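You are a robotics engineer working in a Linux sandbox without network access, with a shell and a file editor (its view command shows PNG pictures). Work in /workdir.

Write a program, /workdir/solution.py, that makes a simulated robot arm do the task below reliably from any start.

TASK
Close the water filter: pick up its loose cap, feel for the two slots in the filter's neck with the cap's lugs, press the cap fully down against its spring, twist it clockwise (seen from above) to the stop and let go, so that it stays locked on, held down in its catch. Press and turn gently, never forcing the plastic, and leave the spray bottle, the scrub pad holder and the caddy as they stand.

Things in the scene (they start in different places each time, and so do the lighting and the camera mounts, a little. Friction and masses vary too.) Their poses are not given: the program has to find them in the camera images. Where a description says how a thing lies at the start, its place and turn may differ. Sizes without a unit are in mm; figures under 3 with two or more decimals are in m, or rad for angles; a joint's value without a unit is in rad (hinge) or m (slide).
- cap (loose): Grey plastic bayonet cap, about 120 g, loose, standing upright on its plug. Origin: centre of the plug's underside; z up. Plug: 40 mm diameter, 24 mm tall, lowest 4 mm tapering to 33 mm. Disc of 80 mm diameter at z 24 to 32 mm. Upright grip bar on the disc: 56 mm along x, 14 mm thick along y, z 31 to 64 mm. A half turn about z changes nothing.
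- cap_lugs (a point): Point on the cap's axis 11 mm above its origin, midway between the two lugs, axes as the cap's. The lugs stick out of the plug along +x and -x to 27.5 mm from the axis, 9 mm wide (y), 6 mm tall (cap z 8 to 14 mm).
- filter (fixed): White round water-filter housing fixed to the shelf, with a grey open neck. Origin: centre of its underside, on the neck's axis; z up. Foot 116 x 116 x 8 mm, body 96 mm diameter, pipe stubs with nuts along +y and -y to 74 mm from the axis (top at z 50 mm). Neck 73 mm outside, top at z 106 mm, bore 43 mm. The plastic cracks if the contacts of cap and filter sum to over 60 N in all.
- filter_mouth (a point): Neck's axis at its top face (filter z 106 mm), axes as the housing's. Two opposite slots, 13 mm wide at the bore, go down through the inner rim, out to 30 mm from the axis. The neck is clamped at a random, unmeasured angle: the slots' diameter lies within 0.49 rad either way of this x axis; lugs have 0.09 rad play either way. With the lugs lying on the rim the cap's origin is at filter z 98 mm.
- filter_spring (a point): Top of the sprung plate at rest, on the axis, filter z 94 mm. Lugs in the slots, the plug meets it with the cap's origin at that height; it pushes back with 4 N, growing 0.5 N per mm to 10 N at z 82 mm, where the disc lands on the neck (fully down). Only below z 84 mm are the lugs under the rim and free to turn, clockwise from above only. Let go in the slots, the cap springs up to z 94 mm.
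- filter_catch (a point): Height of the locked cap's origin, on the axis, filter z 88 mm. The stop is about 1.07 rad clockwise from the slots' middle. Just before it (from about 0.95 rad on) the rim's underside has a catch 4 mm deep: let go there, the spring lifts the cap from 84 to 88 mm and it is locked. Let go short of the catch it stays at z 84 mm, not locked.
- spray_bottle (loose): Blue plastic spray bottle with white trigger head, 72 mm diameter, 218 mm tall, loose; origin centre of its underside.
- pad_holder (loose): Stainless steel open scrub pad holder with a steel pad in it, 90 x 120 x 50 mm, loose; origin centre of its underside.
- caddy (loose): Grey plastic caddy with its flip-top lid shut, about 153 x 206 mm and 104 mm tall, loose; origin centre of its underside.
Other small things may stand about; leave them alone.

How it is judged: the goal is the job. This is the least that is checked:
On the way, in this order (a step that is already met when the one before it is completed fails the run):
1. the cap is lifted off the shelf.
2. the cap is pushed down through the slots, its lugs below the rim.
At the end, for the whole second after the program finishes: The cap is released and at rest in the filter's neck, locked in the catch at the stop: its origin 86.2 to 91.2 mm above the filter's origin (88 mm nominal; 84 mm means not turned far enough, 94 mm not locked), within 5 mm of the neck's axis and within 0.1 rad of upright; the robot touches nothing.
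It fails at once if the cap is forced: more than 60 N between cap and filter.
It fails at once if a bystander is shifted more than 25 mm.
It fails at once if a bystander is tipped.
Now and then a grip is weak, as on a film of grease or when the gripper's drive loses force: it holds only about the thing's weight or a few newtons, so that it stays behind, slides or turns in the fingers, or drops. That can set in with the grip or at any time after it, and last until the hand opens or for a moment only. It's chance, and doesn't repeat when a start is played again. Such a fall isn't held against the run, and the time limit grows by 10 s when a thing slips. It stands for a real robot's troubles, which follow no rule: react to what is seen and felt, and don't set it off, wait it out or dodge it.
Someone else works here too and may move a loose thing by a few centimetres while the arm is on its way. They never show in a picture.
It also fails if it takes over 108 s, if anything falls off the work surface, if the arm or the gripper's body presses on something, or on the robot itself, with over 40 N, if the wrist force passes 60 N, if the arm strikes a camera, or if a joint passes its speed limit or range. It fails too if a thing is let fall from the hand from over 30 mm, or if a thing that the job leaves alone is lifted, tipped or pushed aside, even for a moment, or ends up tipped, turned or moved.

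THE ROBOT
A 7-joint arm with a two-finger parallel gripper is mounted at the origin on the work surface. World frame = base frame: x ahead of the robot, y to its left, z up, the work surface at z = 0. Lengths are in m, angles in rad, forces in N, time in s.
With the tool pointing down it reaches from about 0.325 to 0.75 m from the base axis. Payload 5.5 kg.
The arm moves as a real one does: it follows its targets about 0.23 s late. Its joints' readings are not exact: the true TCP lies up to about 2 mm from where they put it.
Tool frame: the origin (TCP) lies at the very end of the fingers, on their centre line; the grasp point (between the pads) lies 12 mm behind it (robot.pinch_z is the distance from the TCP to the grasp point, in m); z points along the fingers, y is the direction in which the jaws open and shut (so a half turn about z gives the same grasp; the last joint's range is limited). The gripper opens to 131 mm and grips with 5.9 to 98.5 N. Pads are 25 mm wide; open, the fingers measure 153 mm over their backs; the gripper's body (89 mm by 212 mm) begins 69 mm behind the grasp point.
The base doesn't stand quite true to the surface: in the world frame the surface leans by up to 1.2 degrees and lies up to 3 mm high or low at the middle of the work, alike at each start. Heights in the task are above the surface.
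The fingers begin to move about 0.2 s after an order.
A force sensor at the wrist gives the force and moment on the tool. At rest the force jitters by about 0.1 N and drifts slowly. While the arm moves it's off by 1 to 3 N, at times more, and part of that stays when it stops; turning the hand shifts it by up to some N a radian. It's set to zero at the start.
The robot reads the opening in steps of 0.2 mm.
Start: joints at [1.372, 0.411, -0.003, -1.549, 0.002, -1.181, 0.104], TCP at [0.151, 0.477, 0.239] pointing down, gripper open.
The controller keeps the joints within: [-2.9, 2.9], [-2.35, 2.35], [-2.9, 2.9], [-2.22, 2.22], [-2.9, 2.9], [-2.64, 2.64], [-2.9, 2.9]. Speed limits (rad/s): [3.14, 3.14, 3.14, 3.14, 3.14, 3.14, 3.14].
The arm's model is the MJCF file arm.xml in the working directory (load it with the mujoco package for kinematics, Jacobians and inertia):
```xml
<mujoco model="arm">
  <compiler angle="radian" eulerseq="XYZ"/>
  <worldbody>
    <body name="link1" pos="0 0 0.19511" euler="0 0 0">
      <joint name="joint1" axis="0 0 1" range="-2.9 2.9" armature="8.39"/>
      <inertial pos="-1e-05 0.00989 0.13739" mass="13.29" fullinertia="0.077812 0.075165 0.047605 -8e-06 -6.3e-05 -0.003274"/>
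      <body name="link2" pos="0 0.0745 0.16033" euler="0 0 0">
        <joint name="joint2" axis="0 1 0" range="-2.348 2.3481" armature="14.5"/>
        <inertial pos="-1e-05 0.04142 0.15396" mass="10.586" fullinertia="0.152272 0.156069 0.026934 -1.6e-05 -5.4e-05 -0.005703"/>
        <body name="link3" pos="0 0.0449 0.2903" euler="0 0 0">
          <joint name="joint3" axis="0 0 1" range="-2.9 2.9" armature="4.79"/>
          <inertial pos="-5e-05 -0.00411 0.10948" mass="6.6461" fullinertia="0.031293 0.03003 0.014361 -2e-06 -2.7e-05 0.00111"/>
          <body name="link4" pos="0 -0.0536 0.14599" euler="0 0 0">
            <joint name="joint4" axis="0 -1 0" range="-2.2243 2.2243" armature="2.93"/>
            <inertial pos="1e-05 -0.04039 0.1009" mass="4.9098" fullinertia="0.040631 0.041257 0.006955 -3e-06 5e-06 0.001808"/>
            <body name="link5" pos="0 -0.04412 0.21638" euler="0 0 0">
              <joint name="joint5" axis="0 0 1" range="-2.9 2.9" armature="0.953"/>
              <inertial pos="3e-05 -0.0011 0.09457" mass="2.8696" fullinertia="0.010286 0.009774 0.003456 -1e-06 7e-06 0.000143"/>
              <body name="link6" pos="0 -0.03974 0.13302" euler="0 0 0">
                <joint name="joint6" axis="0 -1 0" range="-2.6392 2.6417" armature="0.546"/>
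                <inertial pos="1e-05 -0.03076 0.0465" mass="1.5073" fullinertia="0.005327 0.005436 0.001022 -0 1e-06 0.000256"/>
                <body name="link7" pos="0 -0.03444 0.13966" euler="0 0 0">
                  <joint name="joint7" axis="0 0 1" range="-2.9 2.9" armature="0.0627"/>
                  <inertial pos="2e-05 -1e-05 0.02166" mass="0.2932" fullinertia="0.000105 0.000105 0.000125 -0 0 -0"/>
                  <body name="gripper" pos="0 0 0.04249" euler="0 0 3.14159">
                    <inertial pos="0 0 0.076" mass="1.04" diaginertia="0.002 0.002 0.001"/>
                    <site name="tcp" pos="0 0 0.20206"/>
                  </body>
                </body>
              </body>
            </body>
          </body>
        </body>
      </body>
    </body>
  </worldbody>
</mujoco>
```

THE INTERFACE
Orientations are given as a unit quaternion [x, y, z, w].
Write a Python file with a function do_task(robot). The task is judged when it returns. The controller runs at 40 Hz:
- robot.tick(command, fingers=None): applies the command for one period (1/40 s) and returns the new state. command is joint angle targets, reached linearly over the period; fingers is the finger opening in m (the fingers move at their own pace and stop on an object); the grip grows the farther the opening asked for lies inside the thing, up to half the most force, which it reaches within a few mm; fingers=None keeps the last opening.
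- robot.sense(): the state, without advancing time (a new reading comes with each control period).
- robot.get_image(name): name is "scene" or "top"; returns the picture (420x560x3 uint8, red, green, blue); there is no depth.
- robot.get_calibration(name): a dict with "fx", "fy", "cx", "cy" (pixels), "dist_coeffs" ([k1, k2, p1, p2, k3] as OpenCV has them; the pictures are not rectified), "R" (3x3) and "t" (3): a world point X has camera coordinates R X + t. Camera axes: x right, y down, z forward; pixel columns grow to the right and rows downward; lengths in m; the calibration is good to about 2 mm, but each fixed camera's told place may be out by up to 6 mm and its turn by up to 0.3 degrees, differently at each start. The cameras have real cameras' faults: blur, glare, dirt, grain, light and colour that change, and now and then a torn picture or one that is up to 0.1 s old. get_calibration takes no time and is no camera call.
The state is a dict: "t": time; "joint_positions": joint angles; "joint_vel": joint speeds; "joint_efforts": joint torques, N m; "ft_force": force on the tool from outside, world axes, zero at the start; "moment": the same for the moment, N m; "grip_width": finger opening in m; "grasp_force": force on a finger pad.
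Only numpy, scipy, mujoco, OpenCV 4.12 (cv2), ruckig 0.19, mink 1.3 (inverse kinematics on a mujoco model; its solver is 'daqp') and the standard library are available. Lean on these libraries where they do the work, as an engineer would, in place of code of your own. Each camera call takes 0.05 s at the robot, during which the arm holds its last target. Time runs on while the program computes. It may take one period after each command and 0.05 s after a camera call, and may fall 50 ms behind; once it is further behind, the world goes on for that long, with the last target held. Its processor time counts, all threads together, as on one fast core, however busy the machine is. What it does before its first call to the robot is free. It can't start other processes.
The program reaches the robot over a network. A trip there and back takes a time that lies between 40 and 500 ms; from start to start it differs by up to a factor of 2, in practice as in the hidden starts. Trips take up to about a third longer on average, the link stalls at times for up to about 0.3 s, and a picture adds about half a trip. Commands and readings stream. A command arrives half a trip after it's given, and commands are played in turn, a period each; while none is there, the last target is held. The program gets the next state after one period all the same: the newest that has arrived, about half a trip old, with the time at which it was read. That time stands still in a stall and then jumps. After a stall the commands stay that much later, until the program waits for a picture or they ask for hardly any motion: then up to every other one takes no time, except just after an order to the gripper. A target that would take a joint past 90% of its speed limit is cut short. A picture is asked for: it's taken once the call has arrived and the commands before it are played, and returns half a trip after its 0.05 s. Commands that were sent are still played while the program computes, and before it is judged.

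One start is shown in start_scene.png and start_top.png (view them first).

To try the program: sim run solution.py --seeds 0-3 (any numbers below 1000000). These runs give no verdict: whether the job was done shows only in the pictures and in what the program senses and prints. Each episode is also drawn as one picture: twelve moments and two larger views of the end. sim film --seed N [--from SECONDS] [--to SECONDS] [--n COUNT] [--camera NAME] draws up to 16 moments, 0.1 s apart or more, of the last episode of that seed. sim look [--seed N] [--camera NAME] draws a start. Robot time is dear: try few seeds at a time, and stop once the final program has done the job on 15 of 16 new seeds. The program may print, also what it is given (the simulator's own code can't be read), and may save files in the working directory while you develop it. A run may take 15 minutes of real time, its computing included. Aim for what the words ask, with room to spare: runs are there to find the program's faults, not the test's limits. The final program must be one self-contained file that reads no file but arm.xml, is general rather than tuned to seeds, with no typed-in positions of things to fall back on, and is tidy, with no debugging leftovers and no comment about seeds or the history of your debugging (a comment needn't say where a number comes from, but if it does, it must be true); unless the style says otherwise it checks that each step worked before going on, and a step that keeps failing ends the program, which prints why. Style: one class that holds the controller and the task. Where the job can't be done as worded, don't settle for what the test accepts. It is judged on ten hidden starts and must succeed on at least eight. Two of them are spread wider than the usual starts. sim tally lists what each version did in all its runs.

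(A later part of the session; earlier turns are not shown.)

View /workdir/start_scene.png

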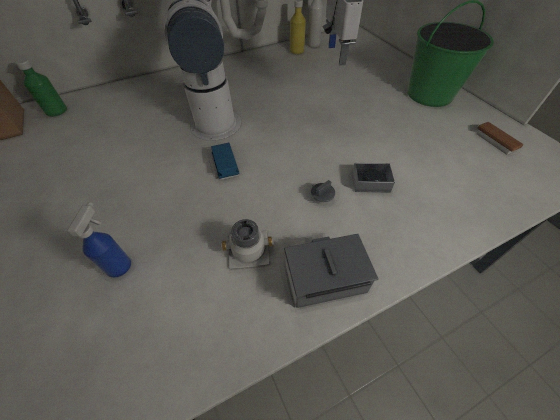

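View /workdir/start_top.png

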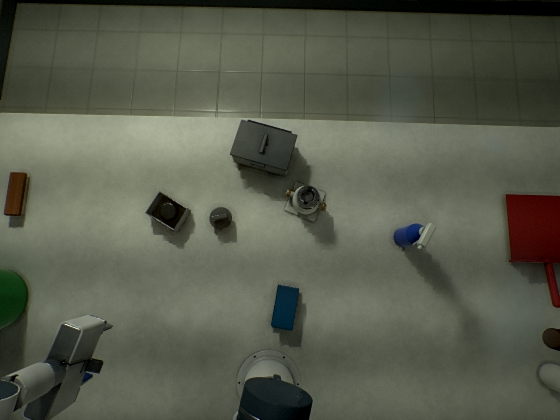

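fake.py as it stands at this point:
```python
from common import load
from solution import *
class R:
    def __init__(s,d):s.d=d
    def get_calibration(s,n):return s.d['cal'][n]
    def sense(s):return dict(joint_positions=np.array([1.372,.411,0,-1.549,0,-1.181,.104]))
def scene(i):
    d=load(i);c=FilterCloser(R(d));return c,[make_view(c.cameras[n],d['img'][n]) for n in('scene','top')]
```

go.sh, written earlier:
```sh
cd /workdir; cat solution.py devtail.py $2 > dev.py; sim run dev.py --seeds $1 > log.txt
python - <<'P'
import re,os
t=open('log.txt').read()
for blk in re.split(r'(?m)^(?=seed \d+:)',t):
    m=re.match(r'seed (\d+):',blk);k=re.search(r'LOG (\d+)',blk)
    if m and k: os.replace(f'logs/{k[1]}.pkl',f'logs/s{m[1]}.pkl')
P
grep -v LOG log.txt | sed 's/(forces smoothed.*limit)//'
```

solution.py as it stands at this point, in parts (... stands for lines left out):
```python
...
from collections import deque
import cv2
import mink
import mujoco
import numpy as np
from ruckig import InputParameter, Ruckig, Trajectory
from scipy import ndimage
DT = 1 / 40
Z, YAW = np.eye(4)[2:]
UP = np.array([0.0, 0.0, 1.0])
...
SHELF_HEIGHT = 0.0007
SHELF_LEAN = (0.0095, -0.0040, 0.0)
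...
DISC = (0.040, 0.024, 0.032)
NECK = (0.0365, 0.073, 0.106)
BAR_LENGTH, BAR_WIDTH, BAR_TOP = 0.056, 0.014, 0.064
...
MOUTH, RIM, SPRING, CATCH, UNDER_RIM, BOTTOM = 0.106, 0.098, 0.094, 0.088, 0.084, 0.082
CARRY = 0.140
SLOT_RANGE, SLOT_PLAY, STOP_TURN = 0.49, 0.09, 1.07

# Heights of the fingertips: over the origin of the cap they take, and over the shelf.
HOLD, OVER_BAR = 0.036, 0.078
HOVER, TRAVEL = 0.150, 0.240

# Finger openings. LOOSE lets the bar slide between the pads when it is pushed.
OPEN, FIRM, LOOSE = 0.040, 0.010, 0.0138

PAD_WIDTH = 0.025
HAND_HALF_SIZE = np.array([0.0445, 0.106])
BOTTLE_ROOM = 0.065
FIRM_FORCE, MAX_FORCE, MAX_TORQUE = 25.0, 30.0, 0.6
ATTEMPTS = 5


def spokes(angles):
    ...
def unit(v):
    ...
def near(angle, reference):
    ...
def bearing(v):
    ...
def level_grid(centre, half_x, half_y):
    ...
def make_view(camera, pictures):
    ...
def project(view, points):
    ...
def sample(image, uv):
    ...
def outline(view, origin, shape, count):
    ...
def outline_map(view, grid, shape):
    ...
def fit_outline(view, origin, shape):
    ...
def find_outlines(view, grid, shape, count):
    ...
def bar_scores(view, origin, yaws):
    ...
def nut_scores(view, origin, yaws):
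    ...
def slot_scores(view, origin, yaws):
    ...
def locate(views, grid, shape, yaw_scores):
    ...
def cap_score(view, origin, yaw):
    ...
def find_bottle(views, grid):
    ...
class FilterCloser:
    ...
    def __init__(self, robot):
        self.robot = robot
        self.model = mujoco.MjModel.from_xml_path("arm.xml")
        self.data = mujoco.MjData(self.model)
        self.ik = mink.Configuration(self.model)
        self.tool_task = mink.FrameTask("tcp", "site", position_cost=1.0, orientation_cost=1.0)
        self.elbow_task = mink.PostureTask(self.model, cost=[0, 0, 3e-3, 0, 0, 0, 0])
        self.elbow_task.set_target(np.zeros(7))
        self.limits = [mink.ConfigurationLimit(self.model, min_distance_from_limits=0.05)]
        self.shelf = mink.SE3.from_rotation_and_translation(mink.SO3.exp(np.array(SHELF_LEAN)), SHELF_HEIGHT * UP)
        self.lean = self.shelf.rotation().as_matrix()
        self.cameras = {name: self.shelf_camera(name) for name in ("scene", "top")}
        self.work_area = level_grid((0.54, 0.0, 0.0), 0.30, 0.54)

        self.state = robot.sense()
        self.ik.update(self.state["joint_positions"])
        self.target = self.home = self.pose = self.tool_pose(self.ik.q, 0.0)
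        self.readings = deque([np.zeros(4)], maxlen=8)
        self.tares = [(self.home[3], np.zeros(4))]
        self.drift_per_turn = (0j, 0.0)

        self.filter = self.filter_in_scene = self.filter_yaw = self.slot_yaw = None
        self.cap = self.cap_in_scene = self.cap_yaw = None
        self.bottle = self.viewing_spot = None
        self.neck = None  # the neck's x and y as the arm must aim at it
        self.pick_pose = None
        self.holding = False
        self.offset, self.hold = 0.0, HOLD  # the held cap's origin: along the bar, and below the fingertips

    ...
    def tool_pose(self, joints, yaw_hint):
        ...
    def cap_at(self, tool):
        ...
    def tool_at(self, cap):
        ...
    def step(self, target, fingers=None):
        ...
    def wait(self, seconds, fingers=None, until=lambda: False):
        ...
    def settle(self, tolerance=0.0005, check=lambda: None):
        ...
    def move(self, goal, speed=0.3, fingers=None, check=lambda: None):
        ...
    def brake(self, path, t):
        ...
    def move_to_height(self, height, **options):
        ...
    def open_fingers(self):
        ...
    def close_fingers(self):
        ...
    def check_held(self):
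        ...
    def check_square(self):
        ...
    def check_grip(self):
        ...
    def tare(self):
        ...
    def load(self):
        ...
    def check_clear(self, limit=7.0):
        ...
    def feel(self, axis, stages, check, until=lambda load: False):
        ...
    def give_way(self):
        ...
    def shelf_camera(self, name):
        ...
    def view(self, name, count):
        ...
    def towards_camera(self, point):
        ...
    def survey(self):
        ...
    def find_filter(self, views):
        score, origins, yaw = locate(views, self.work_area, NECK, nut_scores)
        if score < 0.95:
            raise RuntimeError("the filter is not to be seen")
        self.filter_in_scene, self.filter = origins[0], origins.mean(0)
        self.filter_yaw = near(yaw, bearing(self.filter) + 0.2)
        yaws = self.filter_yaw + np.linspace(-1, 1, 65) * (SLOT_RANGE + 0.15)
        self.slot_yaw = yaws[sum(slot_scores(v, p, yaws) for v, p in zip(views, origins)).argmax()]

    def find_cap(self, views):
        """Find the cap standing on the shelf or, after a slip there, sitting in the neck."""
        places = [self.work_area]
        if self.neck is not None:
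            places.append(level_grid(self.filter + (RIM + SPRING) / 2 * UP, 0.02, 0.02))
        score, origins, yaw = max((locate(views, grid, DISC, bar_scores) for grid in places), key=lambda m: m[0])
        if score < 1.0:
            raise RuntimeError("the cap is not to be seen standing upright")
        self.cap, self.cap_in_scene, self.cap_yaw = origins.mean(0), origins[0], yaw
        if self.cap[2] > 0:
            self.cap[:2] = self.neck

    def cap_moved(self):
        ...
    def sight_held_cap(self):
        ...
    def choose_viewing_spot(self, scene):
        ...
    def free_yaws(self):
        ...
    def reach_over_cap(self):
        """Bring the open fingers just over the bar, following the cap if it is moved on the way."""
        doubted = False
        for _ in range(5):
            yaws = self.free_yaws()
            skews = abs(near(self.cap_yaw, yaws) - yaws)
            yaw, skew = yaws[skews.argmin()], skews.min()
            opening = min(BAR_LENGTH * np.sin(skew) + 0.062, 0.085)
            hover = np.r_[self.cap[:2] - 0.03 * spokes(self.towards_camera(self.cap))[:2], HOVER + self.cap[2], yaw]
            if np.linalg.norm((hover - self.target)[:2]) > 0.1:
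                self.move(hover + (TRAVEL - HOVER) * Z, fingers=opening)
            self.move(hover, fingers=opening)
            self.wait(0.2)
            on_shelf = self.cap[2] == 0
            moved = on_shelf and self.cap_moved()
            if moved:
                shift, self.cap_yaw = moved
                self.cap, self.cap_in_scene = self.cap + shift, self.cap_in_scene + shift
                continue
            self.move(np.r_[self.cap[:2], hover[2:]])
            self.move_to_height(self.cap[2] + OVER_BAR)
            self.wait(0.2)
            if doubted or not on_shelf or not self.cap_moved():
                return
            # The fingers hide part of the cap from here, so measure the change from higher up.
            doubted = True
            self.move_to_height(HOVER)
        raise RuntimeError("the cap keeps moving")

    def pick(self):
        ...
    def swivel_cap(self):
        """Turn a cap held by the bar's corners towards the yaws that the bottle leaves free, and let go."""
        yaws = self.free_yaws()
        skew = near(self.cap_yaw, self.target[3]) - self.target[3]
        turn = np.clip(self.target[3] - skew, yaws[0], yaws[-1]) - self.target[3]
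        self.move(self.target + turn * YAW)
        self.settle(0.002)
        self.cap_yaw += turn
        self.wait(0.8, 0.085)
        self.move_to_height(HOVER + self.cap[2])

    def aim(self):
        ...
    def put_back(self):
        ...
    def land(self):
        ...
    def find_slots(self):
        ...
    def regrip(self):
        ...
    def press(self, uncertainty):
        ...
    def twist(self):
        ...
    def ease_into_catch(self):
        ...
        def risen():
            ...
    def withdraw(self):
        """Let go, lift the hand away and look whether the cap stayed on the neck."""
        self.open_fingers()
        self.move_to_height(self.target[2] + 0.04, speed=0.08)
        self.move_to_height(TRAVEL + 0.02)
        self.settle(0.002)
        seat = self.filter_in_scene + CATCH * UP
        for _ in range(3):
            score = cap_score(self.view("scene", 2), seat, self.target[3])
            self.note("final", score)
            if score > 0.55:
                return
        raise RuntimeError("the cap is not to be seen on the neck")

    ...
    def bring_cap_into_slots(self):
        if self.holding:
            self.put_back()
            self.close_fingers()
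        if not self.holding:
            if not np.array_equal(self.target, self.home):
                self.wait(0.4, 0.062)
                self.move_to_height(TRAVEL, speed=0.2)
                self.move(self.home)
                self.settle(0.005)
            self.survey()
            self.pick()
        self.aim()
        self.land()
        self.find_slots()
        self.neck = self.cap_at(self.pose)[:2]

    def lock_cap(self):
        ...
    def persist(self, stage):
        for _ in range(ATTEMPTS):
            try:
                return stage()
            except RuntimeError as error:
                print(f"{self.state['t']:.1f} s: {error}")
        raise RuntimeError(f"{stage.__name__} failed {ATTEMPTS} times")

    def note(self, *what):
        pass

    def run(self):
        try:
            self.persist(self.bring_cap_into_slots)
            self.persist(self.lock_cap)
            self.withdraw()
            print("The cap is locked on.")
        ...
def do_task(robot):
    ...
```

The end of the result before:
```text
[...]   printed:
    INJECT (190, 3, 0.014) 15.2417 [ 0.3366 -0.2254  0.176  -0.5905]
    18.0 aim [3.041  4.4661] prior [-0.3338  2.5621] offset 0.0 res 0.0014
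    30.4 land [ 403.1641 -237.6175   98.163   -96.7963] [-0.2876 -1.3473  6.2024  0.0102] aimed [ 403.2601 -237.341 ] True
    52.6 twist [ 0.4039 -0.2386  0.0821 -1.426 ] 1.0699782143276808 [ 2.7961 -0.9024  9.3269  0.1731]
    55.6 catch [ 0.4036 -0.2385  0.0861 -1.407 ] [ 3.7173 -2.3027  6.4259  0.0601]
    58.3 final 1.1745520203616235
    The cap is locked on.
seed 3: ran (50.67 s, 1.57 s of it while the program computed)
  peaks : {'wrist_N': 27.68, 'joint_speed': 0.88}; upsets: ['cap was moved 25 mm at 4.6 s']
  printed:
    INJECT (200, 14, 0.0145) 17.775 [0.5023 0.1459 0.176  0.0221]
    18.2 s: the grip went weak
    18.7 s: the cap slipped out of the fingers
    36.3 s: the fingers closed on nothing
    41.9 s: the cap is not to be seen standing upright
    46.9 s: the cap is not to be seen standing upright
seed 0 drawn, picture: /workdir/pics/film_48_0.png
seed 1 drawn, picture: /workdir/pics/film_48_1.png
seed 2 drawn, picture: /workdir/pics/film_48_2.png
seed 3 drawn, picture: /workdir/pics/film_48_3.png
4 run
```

```bash
cd /workdir; python - <<'E'
import pickle,cv2,numpy as np
from solution import *
T=[]
for s in(0,1,3):
  D=pickle.load(open(f'logs/s{s}.pkl','rb'));V=[v for v in D['V'] if len(v[3])==3]
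  R=[]
  for t,n,p,P in V[2:4]:
    c=np.mean(P,0)[110:310,130:430];R.append(cv2.resize((c/c.max()*255).astype('u1'),None,fx=3,fy=3,interpolation=cv2.INTER_CUBIC))
  T.append(np.hstack(R))
cv2.imwrite('pics/drop.png',np.vstack(T)[...,::-1])
E
sim tally | tail -2
```

View /workdir/pics/drop.png

```text
version 13, dev.py: 4 runs, on seeds 0-3; peak wrist force 35 N, highest fall 109 mm, largest shift of a thing to be left alone 27 mm
The program as it stands hasn't run.
```

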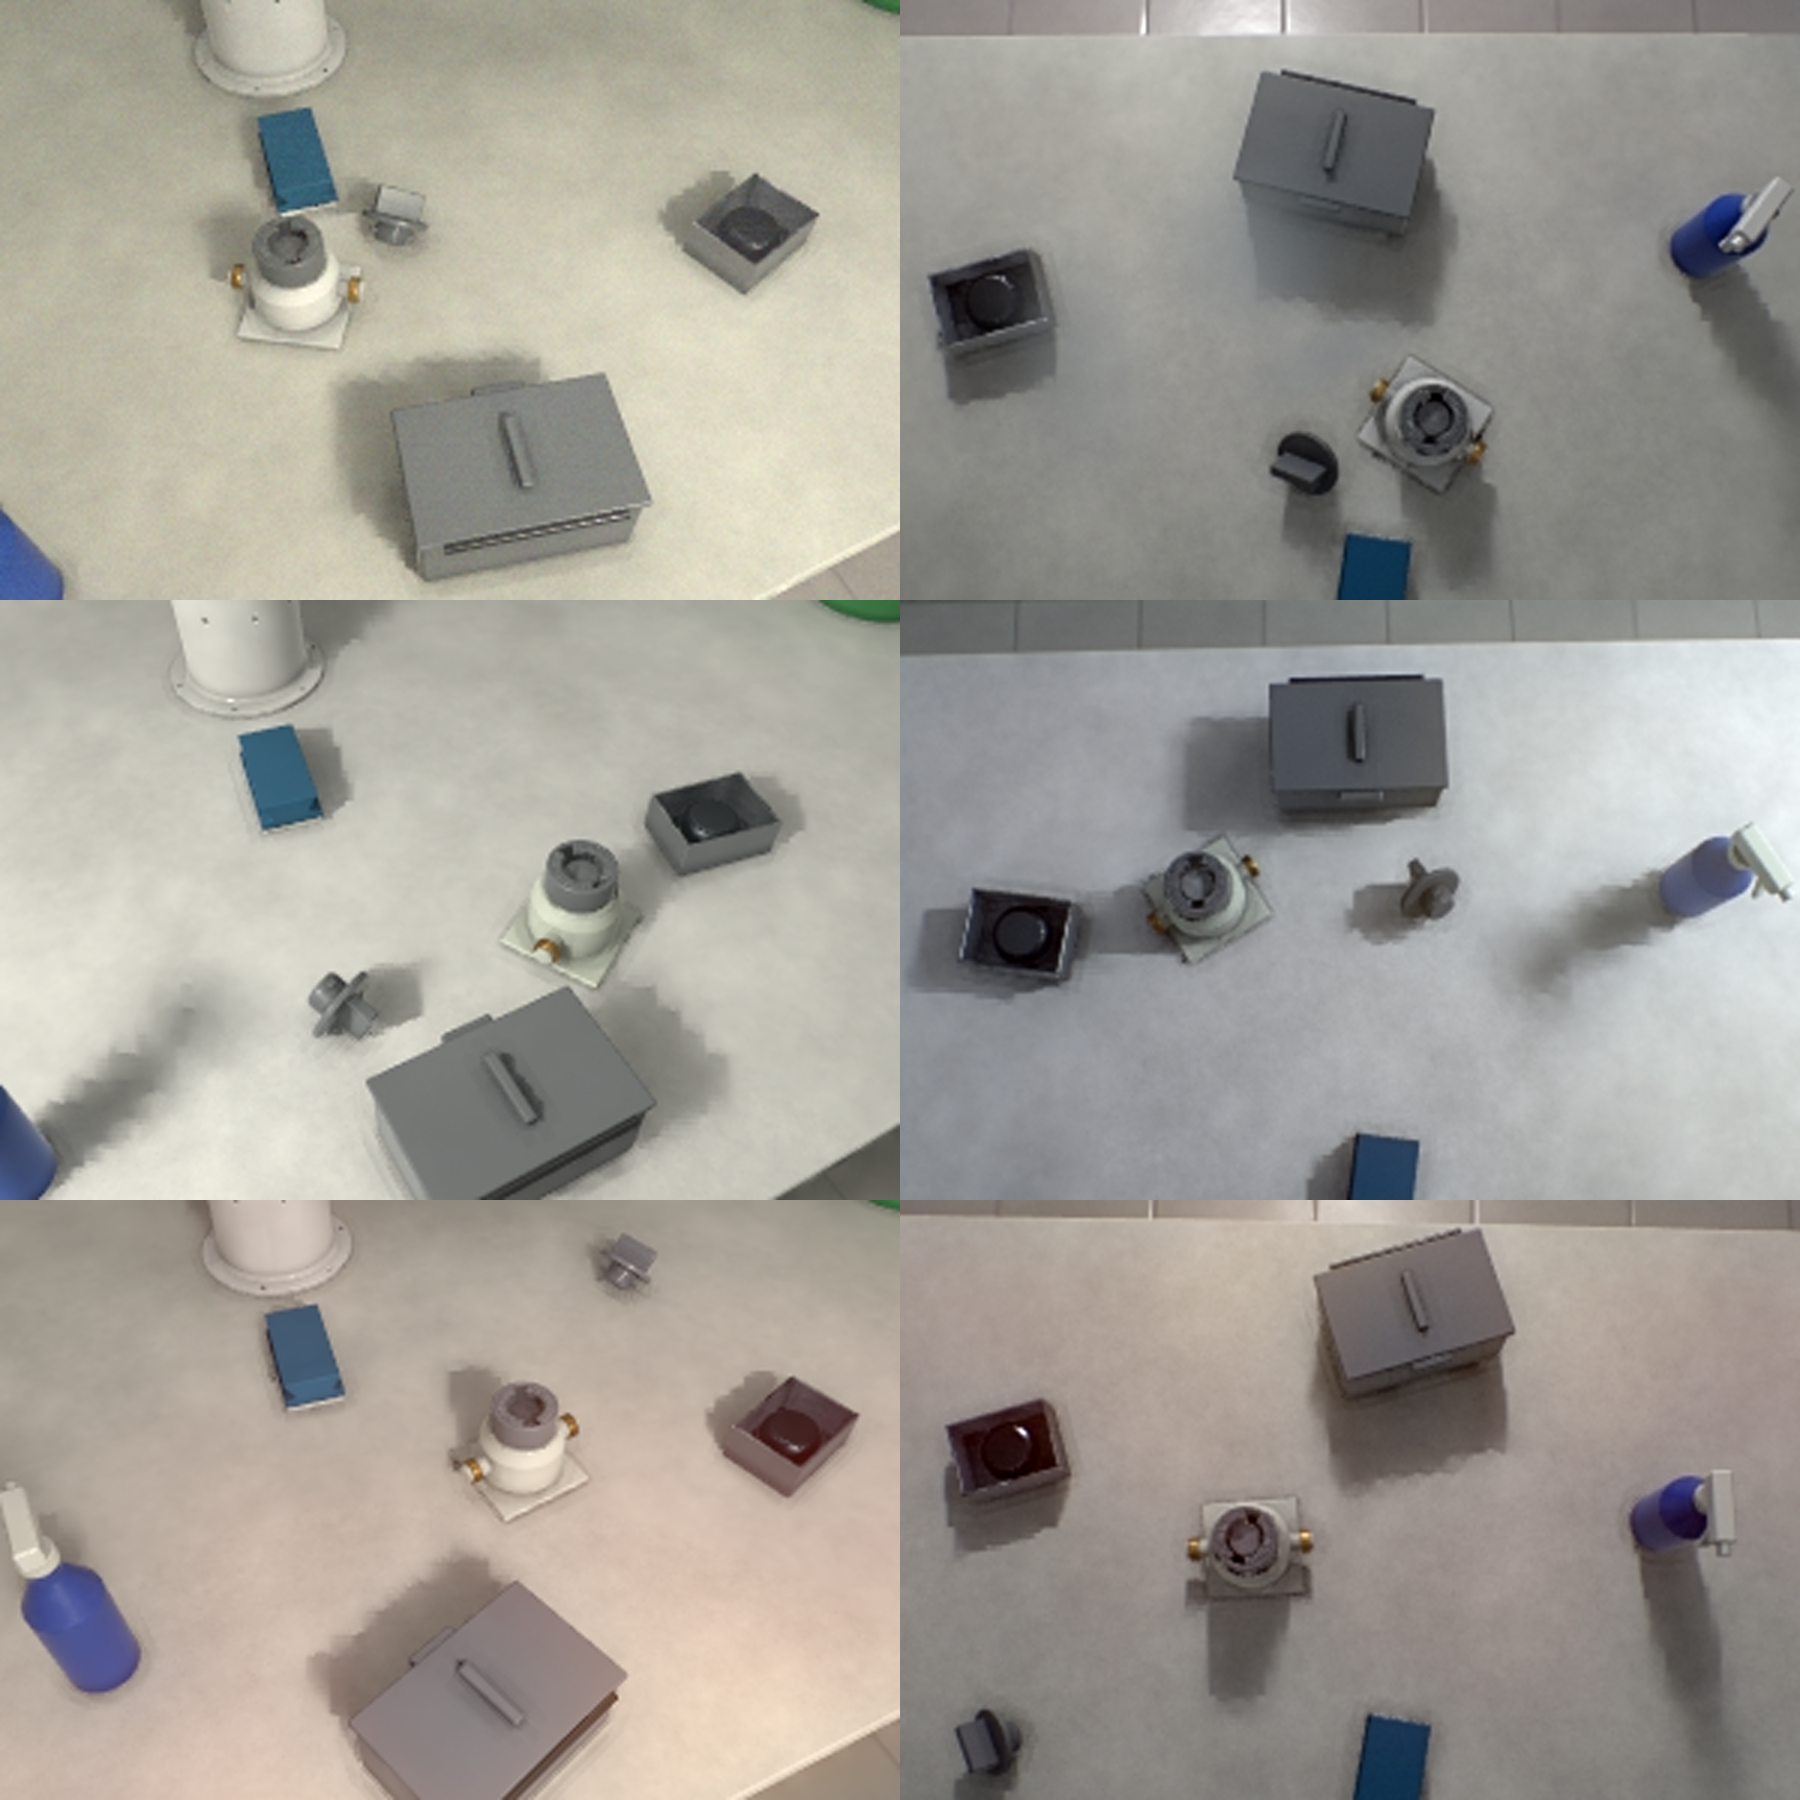

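```bash
cd /workdir; cat > sc.py <<'E'
import pickle,glob,re
from solution import *
G=level_grid((0.54, 0.0, 0.0), 0.30, 0.54);Y=np.linspace(0,np.pi,72,endpoint=False)
for f in sorted(glob.glob('logs/s*.pkl'),key=lambda f:int(re.findall(r'\d+',f)[0])):
  D=pickle.load(open(f,'rb'));V=[v for v in D['V'] if len(v[3])==3]
  for k in range(0,min(len(V),4),2):
    W=[make_view(D['cam'][n],P) for t,n,p,P in V[k:k+2]];F=[find_outlines(v,G,DISC,25) for v in W];O=[]
    for a,qa in F[0]:
      for b,qb in F[1]:
        if np.linalg.norm(a-b)<.03:
          s=[bar_scores(v,p,Y) for v,p in zip(W,(a,b))];j=(s[0]+s[1]).argmax();O.append(((qa+qb+s[0][j]+s[1][j])/2,b,qa,qb,s[0][j],s[1][j],np.linalg.norm(a-b)))
    O.sort(key=lambda o:-o[0]);o2=[o for o in O if np.linalg.norm(o[1]-O[0][1])>.04][0]
    print(f,k,*[f'| {o[0]:.2f} {o[1][:2].round(2)} q {o[2]:.2f} {o[3]:.2f} bar {o[4]:.2f} {o[5]:.2f} d {o[6]*1e3:.0f}' for o in(O[0],o2)],'filter',round(locate(W,G,NECK,nut_scores)[0],2))
E
python sc.py
```

```text
logs/s0.pkl 0 | 1.41 [0.6  0.24] q 0.75 0.76 bar 0.71 0.61 d 11 | 0.88 [0.61 0.39] q 0.60 0.58 bar 0.37 0.22 d 15 filter 1.75
logs/s0.pkl 2 | 1.06 [0.4  0.03] q 0.39 0.68 bar 0.23 0.82 d 21 | 0.87 [0.6  0.42] q 0.35 0.45 bar 0.55 0.39 d 20 filter 1.73
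logs/s1.pkl 0 | 1.46 [ 0.53 -0.16] q 0.76 0.87 bar 0.48 0.80 d 16 | 0.83 [0.58 0.2 ] q 0.63 0.27 bar 0.36 0.38 d 28 filter 1.52
logs/s1.pkl 2 | 0.85 [0.58 0.2 ] q 0.63 0.27 bar 0.36 0.44 d 26 | 0.82 [0.56 0.37] q 0.49 0.78 bar 0.21 0.16 d 10 filter 1.53
logs/s2.pkl 0 | 1.44 [0.53 0.22] q 0.81 0.90 bar 0.49 0.68 d 6 | 0.88 [0.55 0.44] q 0.30 0.48 bar 0.69 0.31 d 21 filter 1.85
logs/s3.pkl 0 | 1.44 [ 0.47 -0.11] q 0.76 0.83 bar 0.43 0.86 d 4 | 0.94 [0.63 0.4 ] q 0.56 0.56 bar 0.56 0.19 d 12 filter 1.65
logs/s3.pkl 2 | 1.10 [0.61 0.45] q 0.37 0.25 bar 0.87 0.71 d 9 | 0.93 [0.63 0.4 ] q 0.56 0.57 bar 0.51 0.21 d 12 filter 1.65
logs/s4.pkl 0 | 1.53 [0.53 0.26] q 0.81 0.89 bar 0.55 0.81 d 7 | 0.88 [0.68 0.43] q 0.64 0.37 bar 0.32 0.44 d 23 filter 1.85
logs/s5.pkl 0 | 1.23 [ 0.65 -0.04] q 0.54 0.43 bar 0.53 0.95 d 4 | 0.88 [0.64 0.4 ] q 0.35 0.69 bar 0.46 0.25 d 24 filter 1.79
logs/s6.pkl 0 | 1.44 [0.56 0.19] q 0.77 0.90 bar 0.52 0.69 d 4 | 0.90 [0.66 0.42] q 0.53 0.63 bar 0.35 0.29 d 21 filter 1.82
logs/s7.pkl 0 | 1.59 [ 0.53 -0.02] q 0.86 0.90 bar 0.46 0.97 d 7 | 0.96 [ 0.49 -0.03] q 0.52 0.66 bar 0.22 0.51 d 16 filter 1.84
logs/s7.pkl 2 | 1.59 [ 0.53 -0.02] q 0.86 0.92 bar 0.49 0.90 d 8 | 1.01 [ 0.49 -0.02] q 0.55 0.67 bar 0.29 0.52 d 17 filter 1.83
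logs/s8.pkl 0 | 1.51 [0.54 0.17] q 0.79 0.86 bar 0.61 0.75 d 10 | 1.04 [0.62 0.41] q 0.61 0.74 bar 0.37 0.35 d 11 filter 1.76
logs/s9.pkl 0 | 1.40 [ 0.62 -0.15] q 0.84 0.82 bar 0.49 0.65 d 8 | 0.93 [0.67 0.5 ] q 0.25 0.29 bar 0.66 0.65 d 19 filter 1.38
logs/s10.pkl 0 | 1.50 [0.47 0.15] q 0.79 0.79 bar 0.69 0.72 d 7 | 0.88 [0.67 0.44] q 0.51 0.58 bar 0.42 0.24 d 15 filter 1.8
logs/s11.pkl 0 | 1.52 [0.41 0.27] q 0.83 0.93 bar 0.41 0.86 d 5 | 0.90 [0.47 0.43] q 0.54 0.70 bar 0.46 0.10 d 10 filter 1.47
logs/s12.pkl 0 | 1.46 [ 0.58 -0.13] q 0.83 0.82 bar 0.53 0.73 d 8 | 0.93 [0.56 0.39] q 0.56 0.75 bar 0.36 0.19 d 11 filter 1.55
logs/s13.pkl 0 | 1.48 [ 0.6 -0. ] q 0.86 0.78 bar 0.49 0.83 d 8 | 1.01 [0.64 0.41] q 0.51 0.73 bar 0.44 0.34 d 28 filter 1.7
logs/s14.pkl 0 | 1.33 [ 0.65 -0.24] q 0.88 0.78 bar 0.49 0.51 d 3 | 0.86 [0.57 0.38] q 0.54 0.60 bar 0.47 0.12 d 10 filter 1.36
logs/s15.pkl 0 | 1.67 [0.49 0.15] q 0.91 0.94 bar 0.66 0.84 d 5 | 1.11 [0.45 0.41] q 0.59 0.76 bar 0.68 0.19 d 23 filter 1.8
logs/s24.pkl 0 | 1.53 [ 0.56 -0.25] q 0.88 0.90 bar 0.46 0.84 d 11 | 0.98 [0.59 0.44] q 0.54 0.71 bar 0.52 0.19 d 16 filter 1.69
logs/s26.pkl 0 | 1.53 [0.6 0.1] q 0.86 0.81 bar 0.59 0.79 d 11 | 0.86 [0.48 0.4 ] q 0.59 0.61 bar 0.39 0.13 d 4 filter 1.68
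logs/s31.pkl 0 | 1.48 [ 0.59 -0.27] q 0.83 0.87 bar 0.41 0.85 d 10 | 0.92 [0.54 0.39] q 0.38 0.71 bar 0.49 0.26 d 6 filter 1.7
logs/s57.pkl 0 | 1.51 [0.45 0.22] q 0.81 0.85 bar 0.52 0.82 d 4 | 0.87 [0.59 0.42] q 0.49 0.67 bar 0.52 0.06 d 24 filter 1.71
logs/s58.pkl 0 | 1.65 [ 0.5  -0.23] q 0.85 0.93 bar 0.60 0.91 d 5 | 0.84 [0.55 0.37] q 0.53 0.66 bar 0.24 0.26 d 7 filter 1.88
```

```bash
cd /workdir; python - <<'E'
import re
s=open('solution.py').read()
def rep(a,b):
    global s
    assert s.count(a)==1,a
    s=s.replace(a,b)
rep('''        if score < 1.0:
            raise RuntimeError("the cap is not to be seen standing upright")
''','''        if score < self.least_cap_score:
            raise RuntimeError("the cap is not to be seen standing upright")
        if not REACH[0] < np.linalg.norm(origins[0][:2]) < REACH[1]:
            raise RuntimeError("the cap is out of reach")
        # After a slip the cap may have tipped over: nothing may then pass for it that looks less like it.
        self.least_cap_score = max(1.15, 0.82 * score)
''')
rep("        self.bottle = self.viewing_spot = None\n","        self.least_cap_score = 1.0\n        self.bottle = self.viewing_spot = None\n")
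rep("PAD_WIDTH = 0.025\n","REACH = (0.28, 0.77)\nPAD_WIDTH = 0.025\n")
rep('''        self.filter_yaw = near(yaw, bearing(self.filter) + 0.2)
        yaws = self.filter_yaw + np.linspace(-1, 1, 65) * (SLOT_RANGE + 0.15)
        self.slot_yaw = yaws[sum(slot_scores(v, p, yaws) for v, p in zip(views, origins)).argmax()]
''','''        yaws = yaw + np.linspace(-1, 1, 65) * (SLOT_RANGE + 0.15)
        slots = yaws[sum(slot_scores(v, p, yaws) for v, p in zip(views, origins)).argmax()]
        # Of the two equal grips, take the one that leaves the last joint room for the whole twist.
        self.slot_yaw = near(slots, bearing(self.filter) + 0.1)
        self.filter_yaw = near(yaw, self.slot_yaw)
''')
rep('''                self.move(hover + (TRAVEL - HOVER) * Z, fingers=opening)
''','''                inward = min(1.0, HIGH_REACH / np.linalg.norm(hover[:2]))
                self.move(np.r_[inward * hover[:2], TRAVEL, yaw], fingers=opening)
''')
rep("REACH = (0.28, 0.77)\n","REACH, HIGH_REACH = (0.28, 0.77), 0.68\n")
rep("self.move_to_height(TRAVEL + 0.02)","self.move_to_height(CATCH + 0.12)")
rep("self.wait(0.4, 0.062)\n                self.move_to_height(TRAVEL, speed=0.2)","self.wait(0.5, min(self.state[\"grip_width\"] + 0.03, WIDE))\n                self.move_to_height(max(self.target[2], CARRY + HOLD), speed=0.2)")
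rep("+ 0.062, 0.085)","+ 0.062, WIDE)")
rep("self.wait(0.8, 0.085)","self.wait(0.8, WIDE)")
rep("OPEN, FIRM, LOOSE = 0.040, 0.010, 0.0138","WIDE, OPEN, FIRM, LOOSE = 0.085, 0.040, 0.010, 0.0138")
s=re.sub(r'(?m)^ *self\.note\(.*\n','',s)
rep('''    def note(self, *what):
        pass

''','')
rep('''            score = cap_score(self.view("scene", 2), seat, self.target[3])
            if score > 0.55:''','''            if cap_score(self.view("scene", 2), seat, self.target[3]) > 0.55:''')
open('solution.py','w').write(s)
E
cat >> devtail.py <<'E'
def _feel(s,axis,*a,**k):
    r=FilterCloser.feel(s,axis,*a,**k)
    if r is not None: s.note(sys._getframe(1).f_code.co_name,r*[1e3,1e3,1e3,1],s.load,round(s.slot_yaw,3))
    return r
Dev.feel=_feel
E
python - <<'E'
from fake import *
class S(R):
    q=np.array([1.372,.411,0,-1.549,0,-1.181,.104]);v=0;m=0
    def tick(s,q,f):
        s.v=max(s.v,abs(q-s.q).max()*40);s.q=q.copy();s.m=max(s.m,abs(q[6]));return dict(joint_positions=s.q,ft_force=np.zeros(3),moment=np.zeros(3))
for r,az,yaw in[(.75,0,0),(.75,-.4,-1.5),(.73,.4,1.2),(.33,0,0),(.34,-.7,-2.2),(.33,.7,1.2),(.4,-.9,1.3)]:
    rb=S(load(0));c=FilterCloser(rb);p=r*spokes(az)[:2];h=p-.03*spokes(c.towards_camera(np.r_[p,0]))[:2];e=0
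    for g in([*(h*min(1,.68/np.linalg.norm(h))),TRAVEL,yaw],[*h,HOVER,yaw],[*p,HOVER,yaw],[*p,HOLD,yaw],[*p,.176,yaw],[*p,.12,az-1.47],[*p,.12,az-2.7],[*p,.208,az-2.7]):
        c.move(np.array(g));e=max(e,abs(c.pose-c.target).max())
    print(r,az,'speed',round(rb.v,2),'q7',round(rb.m,2),'err',round(e,4),rb.q.round(2))
E
cat > x2.py <<'E'
# fault injection: a false weak-grip alarm, at a moment that depends on the start
WHEN={0:5,1:18,2:120,3:None}
_cg=FilterCloser.check_grip
def cg(s):
    k={-11:0,15:1,-24:2,11:3,12:3,16:1,-12:0}[round(s.filter[1]*100)]
    s.n=getattr(s,'n',0)+1
    if k==3:
        st=getattr(s,'st',0)
        if st<2 and s.slot_yaw-s.pose[3]>(.5,1.03)[st] and s.pose[2]<.125: s.st=st+1;raise RuntimeError('injected')
    elif s.n==WHEN[k]: raise RuntimeError('injected')
    _cg(s)
Dev.check_grip=cg
E
bash go.sh 0-3 x2.py | grep -v drawn
```

```text
0.75 0 speed 1.4 q7 2.76 err 0.0 [ 0.06  1.19  0.   -0.14  0.01 -1.8   2.76]
0.75 -0.4 speed 1.4 q7 2.76 err 0.0 [-0.34  1.22  0.   -0.08  0.01 -1.83  2.76]
0.73 0.4 speed 1.4 q7 2.77 err 0.0 [ 0.47  1.03  0.   -0.48  0.01 -1.62  2.77]
0.33 0 speed 1.4 q7 2.84 err 0.0 [ 0.14  0.08  0.   -2.09  0.01 -0.97  2.84]
0.34 -0.7 speed 174.49 q7 2.85 err 0.0482 [ 2.04 -1.65 -0.31 -2.1  -0.64 -2.59 -1.39]
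0.33 0.7 speed 1.4 q7 2.85 err 0.0 [ 0.87  0.07 -0.02 -2.09  0.01 -0.97  2.85]
0.4 -0.9 speed 218.66 q7 2.85 err 0.5222 [-1.19  1.7  -2.85 -2.17 -2.59  2.59  2.85]
seed 0: ran (63.88 s, 0.5 s of it while the program computed)
  peaks : {'wrist_N': 16.59, 'joint_speed': 0.47}
  printed:
    10.9 s: injected
    33.8 land [ 453.58   -116.9288   97.7198    0.0124] [-0.5508  0.7317  2.6451 -0.0022] -0.207
    35.7 find_slots [ 453.4934 -116.968    97.5334   -0.0777] [ 0.3005 -0.3168  1.0739  0.0064] -0.207
    48.9 press [ 454.4485 -116.6863   81.9327   -0.1686] [-4.2901  3.6416 13.2891  0.0185] -0.168
    49.8 press [ 453.5162 -116.801    82.1965   -0.1685] [ 1.8131 -0.2048  9.4762 -0.0135] -0.168
    56.9 twist [ 453.1618 -116.7514   82.8475   -1.2481] [-0.4519  0.0673  8.8859  0.1906] -0.168
    59.0 ease_into_catch [ 453.1208 -116.7228   86.073    -1.2325] [ 0.6015  0.2122  7.1618 -0.0003] -0.168
    The cap is locked on.
seed 1: ran (70.46 s, 0.57 s of it while the program computed)
  peaks : {'wrist_N': 13.2, 'joint_speed': 0.45}
  printed:
    11.0 s: injected
    18.2 s: the grip went weak
    39.2 land [609.5873 151.1809  99.0909   0.2872] [-0.1727 -0.4902  6.1523  0.0069] 0.067
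    41.6 find_slots [609.4364 151.2421  97.1773   0.1338] [ 2.9037 -2.3101  0.3553  0.0271] 0.067
    53.4 press [612.0182 150.8517  81.9397   0.0436] [-1.2285  0.6297 13.3179  0.0165] 0.044
    56.1 press [610.5427 150.2696  82.1527   0.0436] [ 2.7251  1.2774  9.2269 -0.0056] 0.044
    62.7 twist [611.2722 150.5328  82.0765  -1.0192] [1.1508 0.3567 9.3735 0.1885] 0.044
    66.2 ease_into_catch [610.9965 150.5471  86.0569  -1.0012] [3.9795 1.1368 6.6867 0.0195] 0.044
    The cap is locked on.
seed 2: ran (87.06 s, 0.57 s of it while the program computed)
  peaks : {'wrist_N': 16.67, 'joint_speed': 0.44}; upsets: ['cap was moved 19 mm at 4.6 s']
  printed:
    13.7 s: injected
    23.8 s: the grip went weak
    28.8 s: the grip went weak
    58.0 land [ 402.786  -237.7338   97.8432   -0.0962] [ 0.8828 -1.4335  3.2665 -0.0001] -0.316
    60.3 find_slots [ 402.8494 -237.7274   97.3233   -0.2515] [ 0.2915 -1.652   0.4847 -0.0204] -0.316
    70.8 press [ 403.3298 -238.2395   81.9168   -0.3415] [ 0.78    0.5748 13.3794 -0.002 ] -0.342
    73.0 press [ 402.5613 -237.9251   82.1761   -0.3413] [ 5.4886 -2.8275  9.2492 -0.0211] -0.342
    79.7 twist [ 403.202  -237.9453   82.1909   -1.4064] [ 4.8924 -0.2624  8.496   0.1724] -0.342
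    82.7 ease_into_catch [ 402.9506 -237.6423   86.0206   -1.387 ] [ 4.2018 -1.6897  6.4507  0.0903] -0.342
    The cap is locked on.
seed 3: ran (94.07 s, 0.53 s of it while the program computed)
  peaks : {'wrist_N': 15.57, 'joint_speed': 0.44}; upsets: ['cap was moved 25 mm at 4.6 s']
  printed:
    12.3 s: the grip went weak
    32.2 land [521.417  118.734   98.053   -0.0723] [-0.8853  0.3031  2.8028  0.0016] -0.293
    34.4 find_slots [521.3274 118.6774  97.2314  -0.1947] [-0.2237 -0.1925  0.3614 -0.0043] -0.293
    42.6 s: the grip went weak
    50.4 press [522.0279 118.772   81.9265  -0.2842] [-1.3205  0.7113 13.5444  0.0001] -0.285
    53.1 press [521.0305 118.2687  82.1695  -0.2841] [ 4.6039  0.6887  8.5739 -0.0201] -0.285
    56.1 s: injected
    60.5 s: the grip went weak
    67.8 press [523.1312 118.4007  86.1638  -0.8403] [-3.5286 -0.2949 13.0681 -0.0083] -0.285
    69.1 press [521.5512 117.8601  82.1537  -0.8401] [1.2774 0.2633 9.89   0.0044] -0.285
    72.0 s: injected
    82.3 press [523.0052 118.9189  81.9083  -1.3015] [-5.1507 -0.247  13.5255  0.0485] -0.285
    84.2 press [522.0429 118.5239  82.2521  -1.3015] [0.9816 0.6807 9.5963 0.009 ] -0.285
    86.8 twist [521.8132 118.5065  82.1327  -1.3701] [-2.7073  0.086  10.8249  0.1896] -0.285
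    89.4 ease_into_catch [521.7774 118.4688  86.0093  -1.3496] [ 1.1209  0.1138  7.53   -0.0063] -0.285
    The cap is locked on.
4 run
```

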